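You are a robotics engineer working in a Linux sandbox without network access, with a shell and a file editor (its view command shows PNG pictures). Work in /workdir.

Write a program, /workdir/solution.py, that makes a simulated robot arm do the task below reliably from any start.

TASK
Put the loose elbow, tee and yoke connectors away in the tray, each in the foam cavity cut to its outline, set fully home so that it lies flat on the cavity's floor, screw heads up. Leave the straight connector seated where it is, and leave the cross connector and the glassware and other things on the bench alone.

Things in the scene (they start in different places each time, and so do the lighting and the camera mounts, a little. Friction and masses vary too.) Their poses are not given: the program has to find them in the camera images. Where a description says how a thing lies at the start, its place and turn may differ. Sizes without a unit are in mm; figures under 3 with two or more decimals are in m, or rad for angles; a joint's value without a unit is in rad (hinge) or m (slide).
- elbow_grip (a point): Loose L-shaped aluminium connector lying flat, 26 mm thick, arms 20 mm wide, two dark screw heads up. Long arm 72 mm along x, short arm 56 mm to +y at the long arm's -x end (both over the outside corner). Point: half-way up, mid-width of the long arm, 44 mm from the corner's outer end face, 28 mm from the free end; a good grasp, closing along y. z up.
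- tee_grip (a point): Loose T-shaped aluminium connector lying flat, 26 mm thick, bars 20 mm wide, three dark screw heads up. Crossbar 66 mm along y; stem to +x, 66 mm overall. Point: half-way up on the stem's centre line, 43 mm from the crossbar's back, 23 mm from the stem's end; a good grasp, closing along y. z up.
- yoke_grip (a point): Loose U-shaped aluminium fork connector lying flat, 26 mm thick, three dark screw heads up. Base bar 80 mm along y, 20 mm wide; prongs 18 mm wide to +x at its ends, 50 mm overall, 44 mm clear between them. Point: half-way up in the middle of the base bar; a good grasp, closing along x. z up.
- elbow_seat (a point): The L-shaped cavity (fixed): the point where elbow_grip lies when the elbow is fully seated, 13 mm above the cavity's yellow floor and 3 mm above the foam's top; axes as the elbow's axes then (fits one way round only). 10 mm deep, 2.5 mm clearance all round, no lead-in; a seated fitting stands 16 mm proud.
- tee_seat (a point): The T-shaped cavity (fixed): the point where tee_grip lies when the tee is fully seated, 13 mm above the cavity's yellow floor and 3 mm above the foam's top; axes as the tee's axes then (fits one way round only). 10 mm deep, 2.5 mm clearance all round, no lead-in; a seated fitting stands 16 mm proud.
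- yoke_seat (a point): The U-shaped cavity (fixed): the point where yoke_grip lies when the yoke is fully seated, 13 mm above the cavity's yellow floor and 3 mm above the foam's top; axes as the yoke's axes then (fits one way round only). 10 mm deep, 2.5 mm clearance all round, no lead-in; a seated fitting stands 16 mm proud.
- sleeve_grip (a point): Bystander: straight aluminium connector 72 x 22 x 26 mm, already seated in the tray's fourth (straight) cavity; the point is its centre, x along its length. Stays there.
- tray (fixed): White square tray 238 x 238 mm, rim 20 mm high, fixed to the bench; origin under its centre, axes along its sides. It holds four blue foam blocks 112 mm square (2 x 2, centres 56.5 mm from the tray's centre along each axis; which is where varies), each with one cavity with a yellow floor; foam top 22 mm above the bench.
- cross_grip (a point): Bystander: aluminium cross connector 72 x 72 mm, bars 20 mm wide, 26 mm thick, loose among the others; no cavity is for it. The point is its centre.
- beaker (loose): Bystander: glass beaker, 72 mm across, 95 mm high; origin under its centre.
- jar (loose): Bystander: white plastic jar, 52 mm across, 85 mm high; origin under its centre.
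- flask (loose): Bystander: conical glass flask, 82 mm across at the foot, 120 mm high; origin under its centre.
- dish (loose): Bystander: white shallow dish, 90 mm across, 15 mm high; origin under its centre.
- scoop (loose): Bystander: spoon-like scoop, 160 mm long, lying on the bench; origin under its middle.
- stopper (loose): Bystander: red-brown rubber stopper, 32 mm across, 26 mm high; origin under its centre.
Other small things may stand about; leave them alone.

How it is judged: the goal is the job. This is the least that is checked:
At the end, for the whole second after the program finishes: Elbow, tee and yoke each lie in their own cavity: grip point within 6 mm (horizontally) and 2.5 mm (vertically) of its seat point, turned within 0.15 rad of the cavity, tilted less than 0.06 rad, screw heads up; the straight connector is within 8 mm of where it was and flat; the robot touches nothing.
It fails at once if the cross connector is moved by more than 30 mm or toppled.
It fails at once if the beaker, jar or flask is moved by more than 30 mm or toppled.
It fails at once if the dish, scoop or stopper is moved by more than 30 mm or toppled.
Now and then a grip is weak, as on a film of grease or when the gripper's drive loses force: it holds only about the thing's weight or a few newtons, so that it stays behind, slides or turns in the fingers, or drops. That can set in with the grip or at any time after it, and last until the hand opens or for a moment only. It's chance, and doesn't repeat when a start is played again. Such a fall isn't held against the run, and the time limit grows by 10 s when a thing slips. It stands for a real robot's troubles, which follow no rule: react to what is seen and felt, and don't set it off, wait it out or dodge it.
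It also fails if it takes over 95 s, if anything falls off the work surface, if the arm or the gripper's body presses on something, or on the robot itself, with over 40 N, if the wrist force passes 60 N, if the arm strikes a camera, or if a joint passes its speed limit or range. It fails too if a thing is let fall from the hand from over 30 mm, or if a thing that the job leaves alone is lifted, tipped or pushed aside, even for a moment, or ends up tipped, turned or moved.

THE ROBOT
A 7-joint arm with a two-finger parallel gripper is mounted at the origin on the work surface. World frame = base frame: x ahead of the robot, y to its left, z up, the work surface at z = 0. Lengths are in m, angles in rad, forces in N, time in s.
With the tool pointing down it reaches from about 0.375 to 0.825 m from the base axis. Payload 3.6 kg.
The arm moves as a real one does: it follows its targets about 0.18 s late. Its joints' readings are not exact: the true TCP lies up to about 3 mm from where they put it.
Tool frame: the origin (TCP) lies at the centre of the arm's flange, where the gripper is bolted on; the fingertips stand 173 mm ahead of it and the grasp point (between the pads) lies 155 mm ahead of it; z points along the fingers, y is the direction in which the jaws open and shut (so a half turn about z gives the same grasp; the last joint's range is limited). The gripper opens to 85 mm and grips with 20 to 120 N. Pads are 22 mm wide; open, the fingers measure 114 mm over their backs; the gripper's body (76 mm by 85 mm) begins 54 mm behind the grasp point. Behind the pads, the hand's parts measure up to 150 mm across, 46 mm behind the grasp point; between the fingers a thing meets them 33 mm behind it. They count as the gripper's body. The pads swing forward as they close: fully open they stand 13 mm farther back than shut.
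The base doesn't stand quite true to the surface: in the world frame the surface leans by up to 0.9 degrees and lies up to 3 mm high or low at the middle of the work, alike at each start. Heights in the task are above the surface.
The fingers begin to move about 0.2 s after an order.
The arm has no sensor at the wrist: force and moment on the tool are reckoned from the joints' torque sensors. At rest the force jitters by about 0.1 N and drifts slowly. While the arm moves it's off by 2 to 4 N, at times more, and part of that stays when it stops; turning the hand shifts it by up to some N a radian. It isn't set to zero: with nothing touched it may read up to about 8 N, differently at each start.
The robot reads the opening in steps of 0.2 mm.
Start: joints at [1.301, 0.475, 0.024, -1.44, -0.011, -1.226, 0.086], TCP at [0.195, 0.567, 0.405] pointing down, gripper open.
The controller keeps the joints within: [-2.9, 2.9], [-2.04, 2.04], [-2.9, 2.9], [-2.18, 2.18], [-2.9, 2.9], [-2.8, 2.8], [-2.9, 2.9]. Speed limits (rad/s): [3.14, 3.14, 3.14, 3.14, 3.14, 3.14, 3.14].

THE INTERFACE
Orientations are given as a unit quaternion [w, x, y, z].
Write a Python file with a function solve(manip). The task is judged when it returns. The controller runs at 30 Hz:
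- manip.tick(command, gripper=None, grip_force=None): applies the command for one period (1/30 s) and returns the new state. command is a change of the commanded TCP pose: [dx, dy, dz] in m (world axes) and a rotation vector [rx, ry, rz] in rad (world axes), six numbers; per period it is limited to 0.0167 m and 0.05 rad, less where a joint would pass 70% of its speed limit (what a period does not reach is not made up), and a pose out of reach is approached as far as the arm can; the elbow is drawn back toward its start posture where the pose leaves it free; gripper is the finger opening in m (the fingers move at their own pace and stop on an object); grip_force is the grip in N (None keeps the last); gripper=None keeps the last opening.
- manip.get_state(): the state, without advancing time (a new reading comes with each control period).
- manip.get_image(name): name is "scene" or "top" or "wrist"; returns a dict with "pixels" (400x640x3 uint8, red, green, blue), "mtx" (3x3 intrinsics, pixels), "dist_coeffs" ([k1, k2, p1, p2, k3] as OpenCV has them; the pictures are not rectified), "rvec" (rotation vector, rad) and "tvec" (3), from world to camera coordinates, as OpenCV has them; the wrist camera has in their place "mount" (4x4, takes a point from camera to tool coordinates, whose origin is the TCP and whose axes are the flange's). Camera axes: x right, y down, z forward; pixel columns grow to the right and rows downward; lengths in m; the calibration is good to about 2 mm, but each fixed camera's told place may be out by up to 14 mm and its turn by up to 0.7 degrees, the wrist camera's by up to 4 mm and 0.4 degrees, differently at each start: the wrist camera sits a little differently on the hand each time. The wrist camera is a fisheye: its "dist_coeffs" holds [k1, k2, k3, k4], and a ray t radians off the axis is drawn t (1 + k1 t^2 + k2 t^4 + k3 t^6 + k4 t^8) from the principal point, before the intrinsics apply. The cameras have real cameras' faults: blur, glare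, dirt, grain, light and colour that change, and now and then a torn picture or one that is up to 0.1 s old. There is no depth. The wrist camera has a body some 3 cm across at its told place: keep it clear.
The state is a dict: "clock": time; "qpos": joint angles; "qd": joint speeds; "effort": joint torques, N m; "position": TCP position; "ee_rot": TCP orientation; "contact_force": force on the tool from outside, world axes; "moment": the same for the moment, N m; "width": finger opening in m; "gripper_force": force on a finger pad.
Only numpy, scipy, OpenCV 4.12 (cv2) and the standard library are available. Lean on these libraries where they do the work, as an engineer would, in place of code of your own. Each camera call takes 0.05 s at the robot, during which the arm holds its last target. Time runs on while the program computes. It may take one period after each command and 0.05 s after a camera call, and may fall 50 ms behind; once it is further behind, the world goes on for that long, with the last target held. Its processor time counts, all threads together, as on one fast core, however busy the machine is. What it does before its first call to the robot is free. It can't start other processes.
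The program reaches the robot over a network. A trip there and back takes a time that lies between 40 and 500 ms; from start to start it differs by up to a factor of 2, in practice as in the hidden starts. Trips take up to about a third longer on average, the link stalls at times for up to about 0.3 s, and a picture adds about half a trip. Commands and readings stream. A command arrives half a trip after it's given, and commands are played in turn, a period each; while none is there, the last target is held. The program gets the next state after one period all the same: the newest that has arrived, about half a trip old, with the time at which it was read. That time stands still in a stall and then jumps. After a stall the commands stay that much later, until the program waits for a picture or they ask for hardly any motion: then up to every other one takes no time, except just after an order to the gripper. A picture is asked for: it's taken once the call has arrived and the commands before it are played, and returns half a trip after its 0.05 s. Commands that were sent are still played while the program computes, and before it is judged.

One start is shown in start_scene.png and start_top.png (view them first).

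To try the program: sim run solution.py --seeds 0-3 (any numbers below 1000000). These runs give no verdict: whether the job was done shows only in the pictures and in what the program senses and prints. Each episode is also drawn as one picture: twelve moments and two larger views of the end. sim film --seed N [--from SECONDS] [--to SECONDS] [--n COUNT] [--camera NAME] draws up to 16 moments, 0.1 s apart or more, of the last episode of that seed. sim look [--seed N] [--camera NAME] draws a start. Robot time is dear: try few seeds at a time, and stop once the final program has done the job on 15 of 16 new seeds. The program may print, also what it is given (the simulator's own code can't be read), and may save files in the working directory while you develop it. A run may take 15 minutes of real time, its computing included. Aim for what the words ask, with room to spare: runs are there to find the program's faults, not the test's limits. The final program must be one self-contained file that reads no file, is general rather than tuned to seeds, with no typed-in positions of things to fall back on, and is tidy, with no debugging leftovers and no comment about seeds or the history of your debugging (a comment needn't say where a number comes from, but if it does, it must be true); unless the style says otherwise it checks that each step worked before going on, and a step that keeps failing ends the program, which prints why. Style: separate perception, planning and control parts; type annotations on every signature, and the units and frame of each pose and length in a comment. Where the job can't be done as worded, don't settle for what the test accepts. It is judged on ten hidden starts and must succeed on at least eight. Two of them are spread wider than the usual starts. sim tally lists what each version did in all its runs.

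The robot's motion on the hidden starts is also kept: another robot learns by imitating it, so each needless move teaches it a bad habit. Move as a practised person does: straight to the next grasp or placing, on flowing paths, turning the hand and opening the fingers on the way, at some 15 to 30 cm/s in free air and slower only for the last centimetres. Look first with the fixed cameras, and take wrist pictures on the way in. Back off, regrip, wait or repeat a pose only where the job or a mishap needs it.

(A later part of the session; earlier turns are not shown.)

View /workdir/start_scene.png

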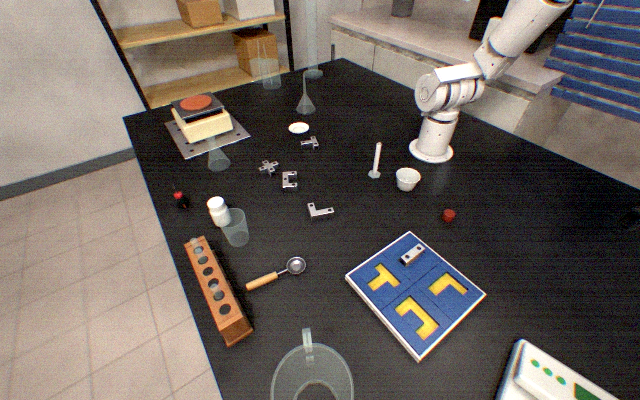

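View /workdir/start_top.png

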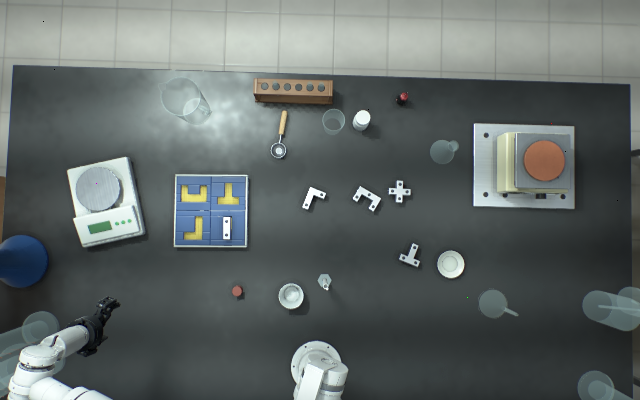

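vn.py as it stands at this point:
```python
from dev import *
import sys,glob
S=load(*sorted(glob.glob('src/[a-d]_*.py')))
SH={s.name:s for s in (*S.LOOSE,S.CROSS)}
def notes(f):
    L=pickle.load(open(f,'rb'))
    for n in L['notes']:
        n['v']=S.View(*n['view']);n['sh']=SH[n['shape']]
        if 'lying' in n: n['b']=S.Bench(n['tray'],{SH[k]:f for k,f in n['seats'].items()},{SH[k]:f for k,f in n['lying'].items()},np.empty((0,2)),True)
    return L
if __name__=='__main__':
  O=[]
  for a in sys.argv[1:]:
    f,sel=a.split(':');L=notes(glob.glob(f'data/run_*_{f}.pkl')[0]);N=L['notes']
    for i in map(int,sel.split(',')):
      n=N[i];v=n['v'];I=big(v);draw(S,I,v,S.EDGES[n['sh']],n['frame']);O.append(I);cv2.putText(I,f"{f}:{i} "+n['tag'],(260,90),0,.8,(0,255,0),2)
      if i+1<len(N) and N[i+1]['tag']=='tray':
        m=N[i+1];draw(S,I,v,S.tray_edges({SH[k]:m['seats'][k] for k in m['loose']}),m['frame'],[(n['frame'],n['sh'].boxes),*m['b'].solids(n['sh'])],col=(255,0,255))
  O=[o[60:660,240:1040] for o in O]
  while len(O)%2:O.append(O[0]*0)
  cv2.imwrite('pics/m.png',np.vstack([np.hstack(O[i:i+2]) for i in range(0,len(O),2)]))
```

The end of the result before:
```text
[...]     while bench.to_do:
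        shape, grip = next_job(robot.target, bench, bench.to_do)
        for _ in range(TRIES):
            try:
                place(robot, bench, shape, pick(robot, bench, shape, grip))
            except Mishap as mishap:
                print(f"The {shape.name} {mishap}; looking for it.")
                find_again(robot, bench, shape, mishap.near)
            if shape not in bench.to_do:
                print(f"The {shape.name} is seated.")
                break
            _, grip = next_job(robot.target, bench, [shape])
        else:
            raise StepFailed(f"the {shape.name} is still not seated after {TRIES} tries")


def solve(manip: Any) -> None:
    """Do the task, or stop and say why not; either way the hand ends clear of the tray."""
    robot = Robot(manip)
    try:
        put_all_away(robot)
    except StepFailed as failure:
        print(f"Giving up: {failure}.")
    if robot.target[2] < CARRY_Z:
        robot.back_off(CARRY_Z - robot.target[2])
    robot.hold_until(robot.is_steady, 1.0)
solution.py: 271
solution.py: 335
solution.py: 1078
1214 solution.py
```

```bash
cd /workdir; cat > t17.py <<'E'
from vn import *
d=pickle.load(open('data/p0_0.pkl','rb'))
I=cv2.resize(d['scene']['pixels'][...,::-1],None,fx=2,fy=2,interpolation=cv2.INTER_CUBIC);v=fview(S,d['scene'])
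R=[];C=[];O=[]
for sd,tray,seats,c,cl in pickle.load(open('data/B.pkl','rb')):
    b=S.Bench(tray,{SH[k]:f for k,f in seats.items()},{SH[k]:f for k,f in c.items()},cl);h=np.array([.195,.567,.23,1.24,0,0])
    while b.to_do:
        s,g=S.next_job(h,b,b.to_do);rank=[i for i,x in enumerate(S.grips(s)) if np.allclose(x,g)][0]
        if rank>1: print('alt',sd,s.name,rank,S.finger_room(S.hand_for(b.lying[s],S.grips(s)[0]),b,s))
        for f in (b.lying[s],b.seat(s)):
            h=S.hand_for(f,g);l=(cl-h[:2])@S.pose([0,0,0],h[3])[:2,:2]
            R.append((abs(l[abs(l[:,0])<.025,1]).min(initial=1),sd,s.name,h));C.append((np.linalg.norm(l-[.081,-.022],axis=1).min(),sd,s.name,h))
        del b.lying[s]
vt=fview(S,d['top'])
for A in (R,C):
  A.sort(key=lambda r:r[0]);print([(int(r[0]*1000),r[1],r[2]) for r in A[:10]])
  for r in A[:10]:
    J=cv2.imread(f'looks/top_{r[1]}.png');T=S.pose([*r[3][:2],.03],r[3][3])
    P=vt.project(S.transform(T,np.array([[-.02,-.066,0],[.02,-.066,0],[.02,.066,0],[-.02,.066,0],[.081,-.022,0]])))
    cv2.polylines(J,[P[:4].astype(np.int32)],True,(0,0,255));cv2.circle(J,P[4].astype(int).tolist(),5,(0,255,0));O.append(J[80:320,140:480])
cv2.imwrite('pics/m0.png',np.vstack([np.hstack(O[i:i+5]) for i in range(0,20,5)]))
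cv2.imwrite('pics/m.png',I)
E
OMP_NUM_THREADS=1 python3 t17.py
```

View /workdir/pics/m0.png

View /workdir/pics/m.png

```text
[(45, 12, 'elbow'), (46, 68, 'tee'), (51, 24, 'tee'), (54, 95, 'yoke'), (55, 36, 'tee'), (56, 103, 'tee'), (58, 66, 'tee'), (63, 104, 'yoke'), (66, 57, 'elbow'), (68, 37, 'tee')]
[(0, 103, 'yoke'), (1, 84, 'yoke'), (2, 93, 'elbow'), (2, 10, 'elbow'), (2, 66, 'elbow'), (2, 14, 'elbow'), (4, 30, 'tee'), (5, 16, 'yoke'), (7, 24, 'yoke'), (7, 101, 'elbow')]
```

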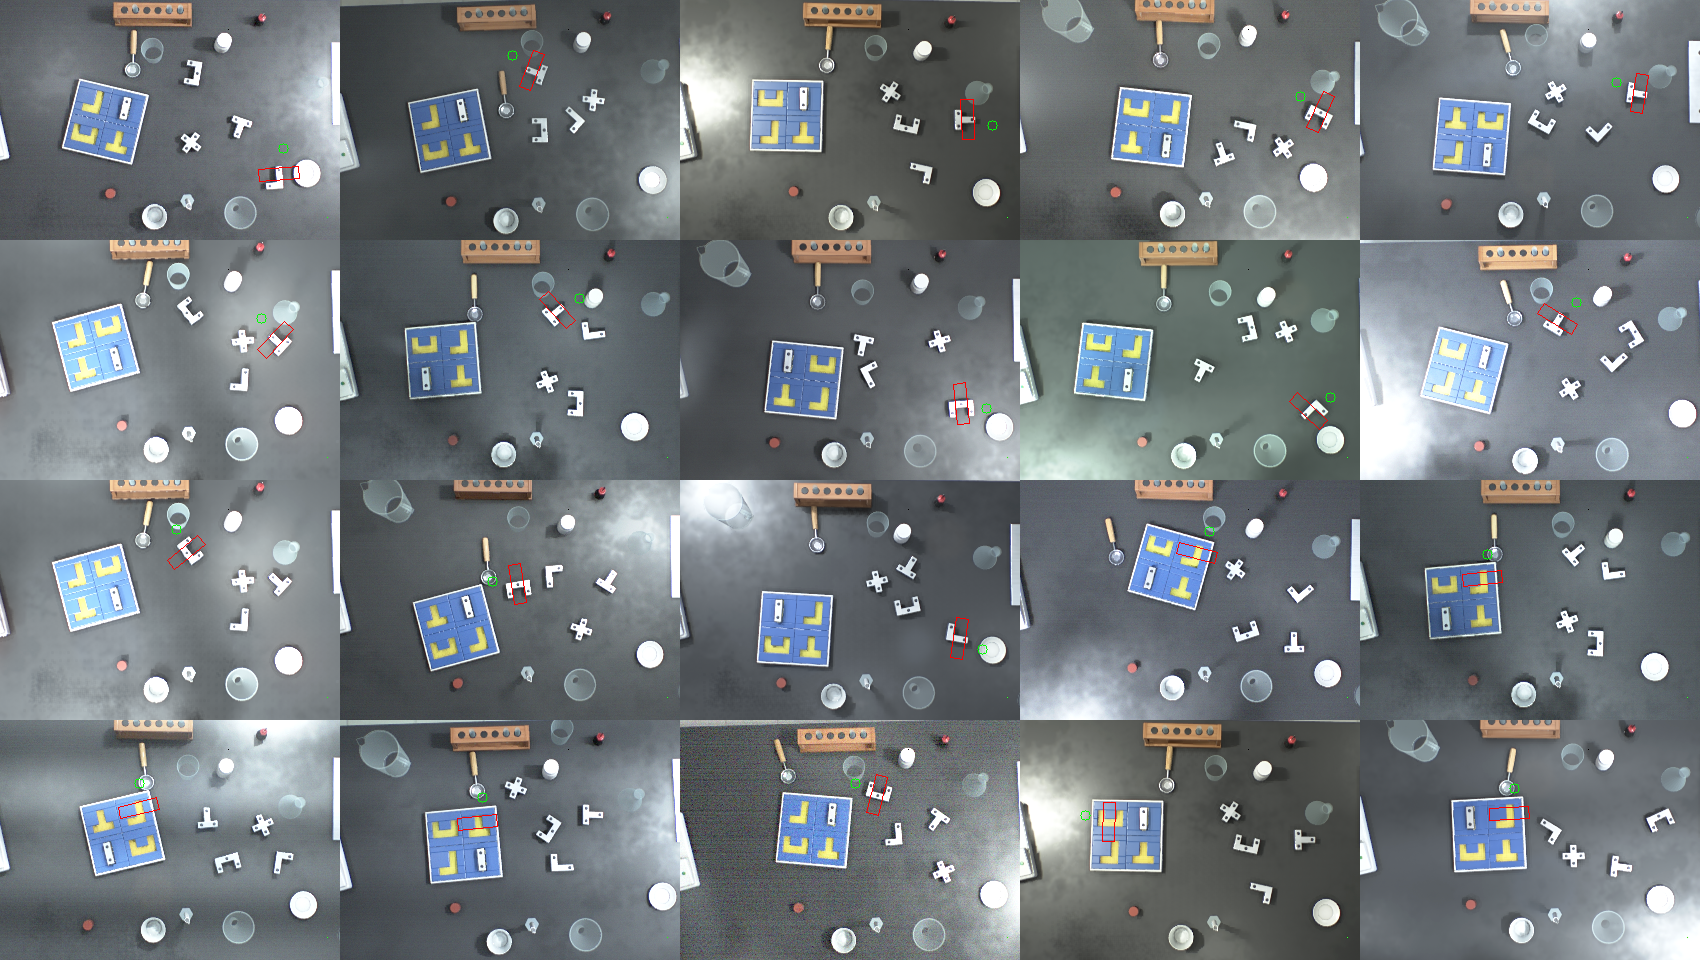

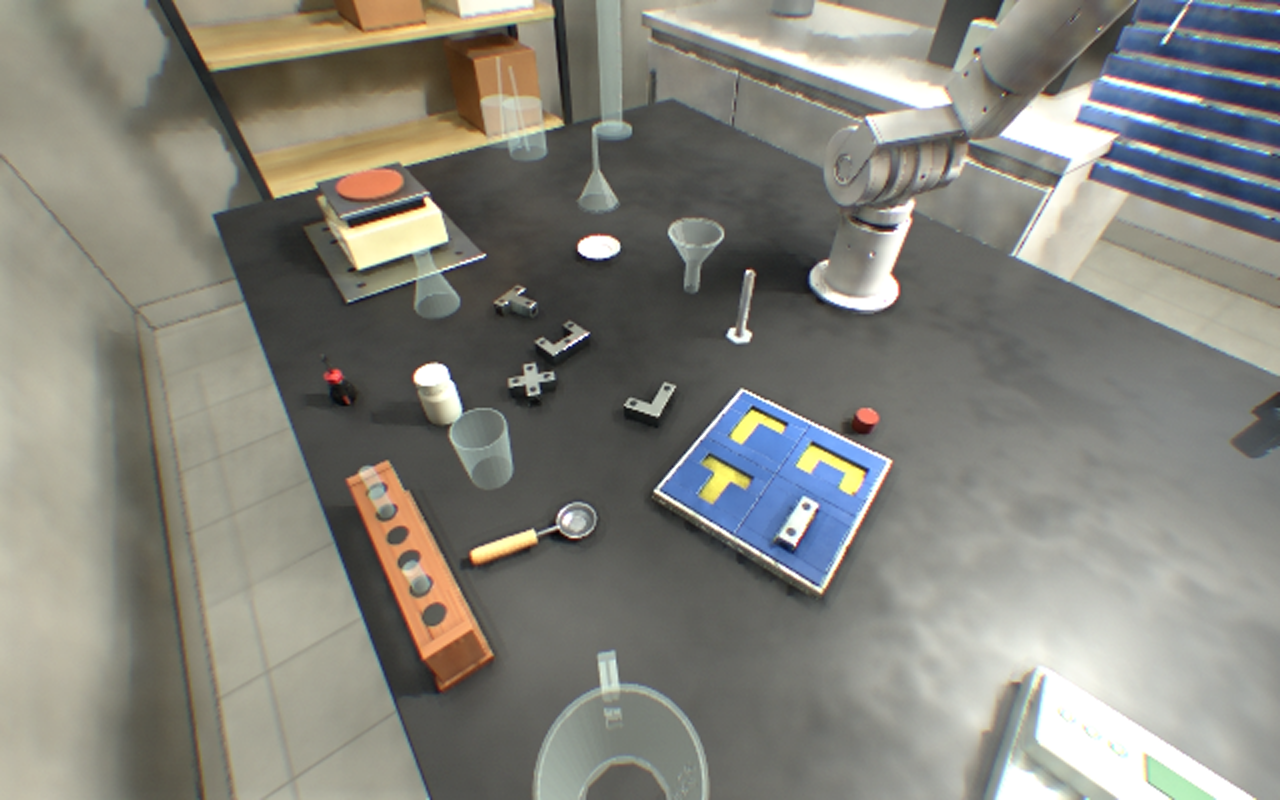

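```bash
cd /workdir; sim film --seed 68 --from 18 --to 21 --n 6 --camera wrist; sim film --seed 68 --from 17 --to 23 --n 6 --camera scene; python3 - <<'E'
from vn import *
L=notes(glob.glob('data/run_*_12.pkl')[0])
for t in L['ticks']:
    s=t[2]
    if 18.4<s['clock']<20.6: print(round(s['clock'],2),round(s['position'][2]*1000-173),s['contact_force'].round(1),end=' | ')
cv2.imwrite('pics/m.png',big(L['notes'][4]['v']))
E
ls -t pics | head -3
```

View /workdir/pics/part_3_68.png

View /workdir/pics/part_4_68.png

```text
picture: /workdir/pics/part_3_68.png
picture: /workdir/pics/part_4_68.png
18.43 71 [-1.8  0.3 -0.5] | 18.46 71 [-1.7  0.3 -0. ] | 18.5 70 [-2.3  0.1  0.3] | 18.53 68 [-3.5 -1.1 -0. ] | 18.56 67 [-2.6 -1.7  0.6] | 18.59 65 [-2.6 -1.2  1. ] | 18.63 62 [-2.   1.  -0.7] | 18.67 59 [-1.1  2.5  0. ] | 18.69 57 [-1.6 -0.3  0.6] | 18.73 53 [-0.6  0.2  0.2] | 18.75 51 [-3.   0.  -0.5] | 18.75 51 [-3.   0.  -0.5] | 18.83 44 [-2.1 -0.  -0.3] | 18.87 40 [-2.5 -0.8 -0.1] | 18.9 37 [-1.9  1.  -0.4] | 18.93 34 [-3.4  0.5 -1.3] | 18.97 32 [-3.4  0.8 -2.1] | 19.0 29 [-3.1 -0.3 -1.3] | 19.03 27 [-2.  -0.1 -0.4] | 19.06 26 [-1.5  0.5 -0.9] | 19.09 24 [-1.9 -0.  -1.7] | 19.12 22 [-2.6  1.   0.3] | 19.17 20 [-2.6  2.3 -0.7] | 19.2 19 [-2.2  1.7 -0.9] | 19.23 19 [-3.3  1.6 -0.5] | 19.26 18 [-2.7  0.9 -1. ] | 19.3 18 [-2.5  1.5 -0.9] | 19.33 17 [-3.2  1.8 -0.3] | 19.36 17 [-2.9  1.6 -0.4] | 19.4 17 [-2.9  1.  -0.4] | 19.43 17 [-2.2  1.  -0.4] | 19.46 17 [-1.8  0.9 -0.4] | 19.49 17 [-2.   0.7 -0.4] | 19.53 17 [-1.9  1.1  0.2] | 19.56 17 [-2.7  2.5 10.8] | 19.6 17 [-3.2  3.1 14. ] | 19.63 17 [-2.6  1.9  0.7] | 19.66 17 [-2.1  1.9  4.7] | 19.7 17 [-1.9  1.8  4.9] | 19.73 17 [-1.5  1.5  4.5] | 19.77 17 [-1.7  2.1  5.9] | 19.79 17 [-1.6  1.5  5.9] | 19.83 17 [-1.2  1.1  6.3] | 19.86 17 [-0.8  1.1  6.8] | 19.89 17 [-0.8  0.9  6.5] | 19.93 17 [-1.1  1.1  5.9] | 19.97 17 [-0.9  0.9  4.7] | 19.99 17 [-0.8  0.7  3.9] | 20.02 17 [-0.3  0.5  2.2] | 20.06 17 [-1.6  0.7  0.8] | 20.1 17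 [-1.4  1.2 -1.1] | 20.13 17 [-2.   0.2 -2.1] | 20.17 18 [-1.6 -0.7 -3.4] | 20.19 19 [-2.1 -0.9 -3.1] | 20.19 19 [-2.1 -0.9 -3.1] | 20.19 19 [-2.1 -0.9 -3.1] | 20.19 19 [-2.1 -0.9 -3.1] | 20.19 19 [-2.1 -0.9 -3.1] | 20.19 19 [-2.1 -0.9 -3.1] | 20.4 50 [-1.1  0.9  0.3] | 20.43 55 [-1.8  0.2 -1.6] | 20.47 59 [-1.6  2.1 -1.1] | 20.5 62 [-2.3  2.4 -2.3] | 20.53 64 [-2.   0.2 -3.5] | 20.56 66 [-2.6 -0.2 -3.2] | 20.59 69 [-2.9 -1.1 -2.6] | m.png
part_4_68.png
part_3_68.png
```

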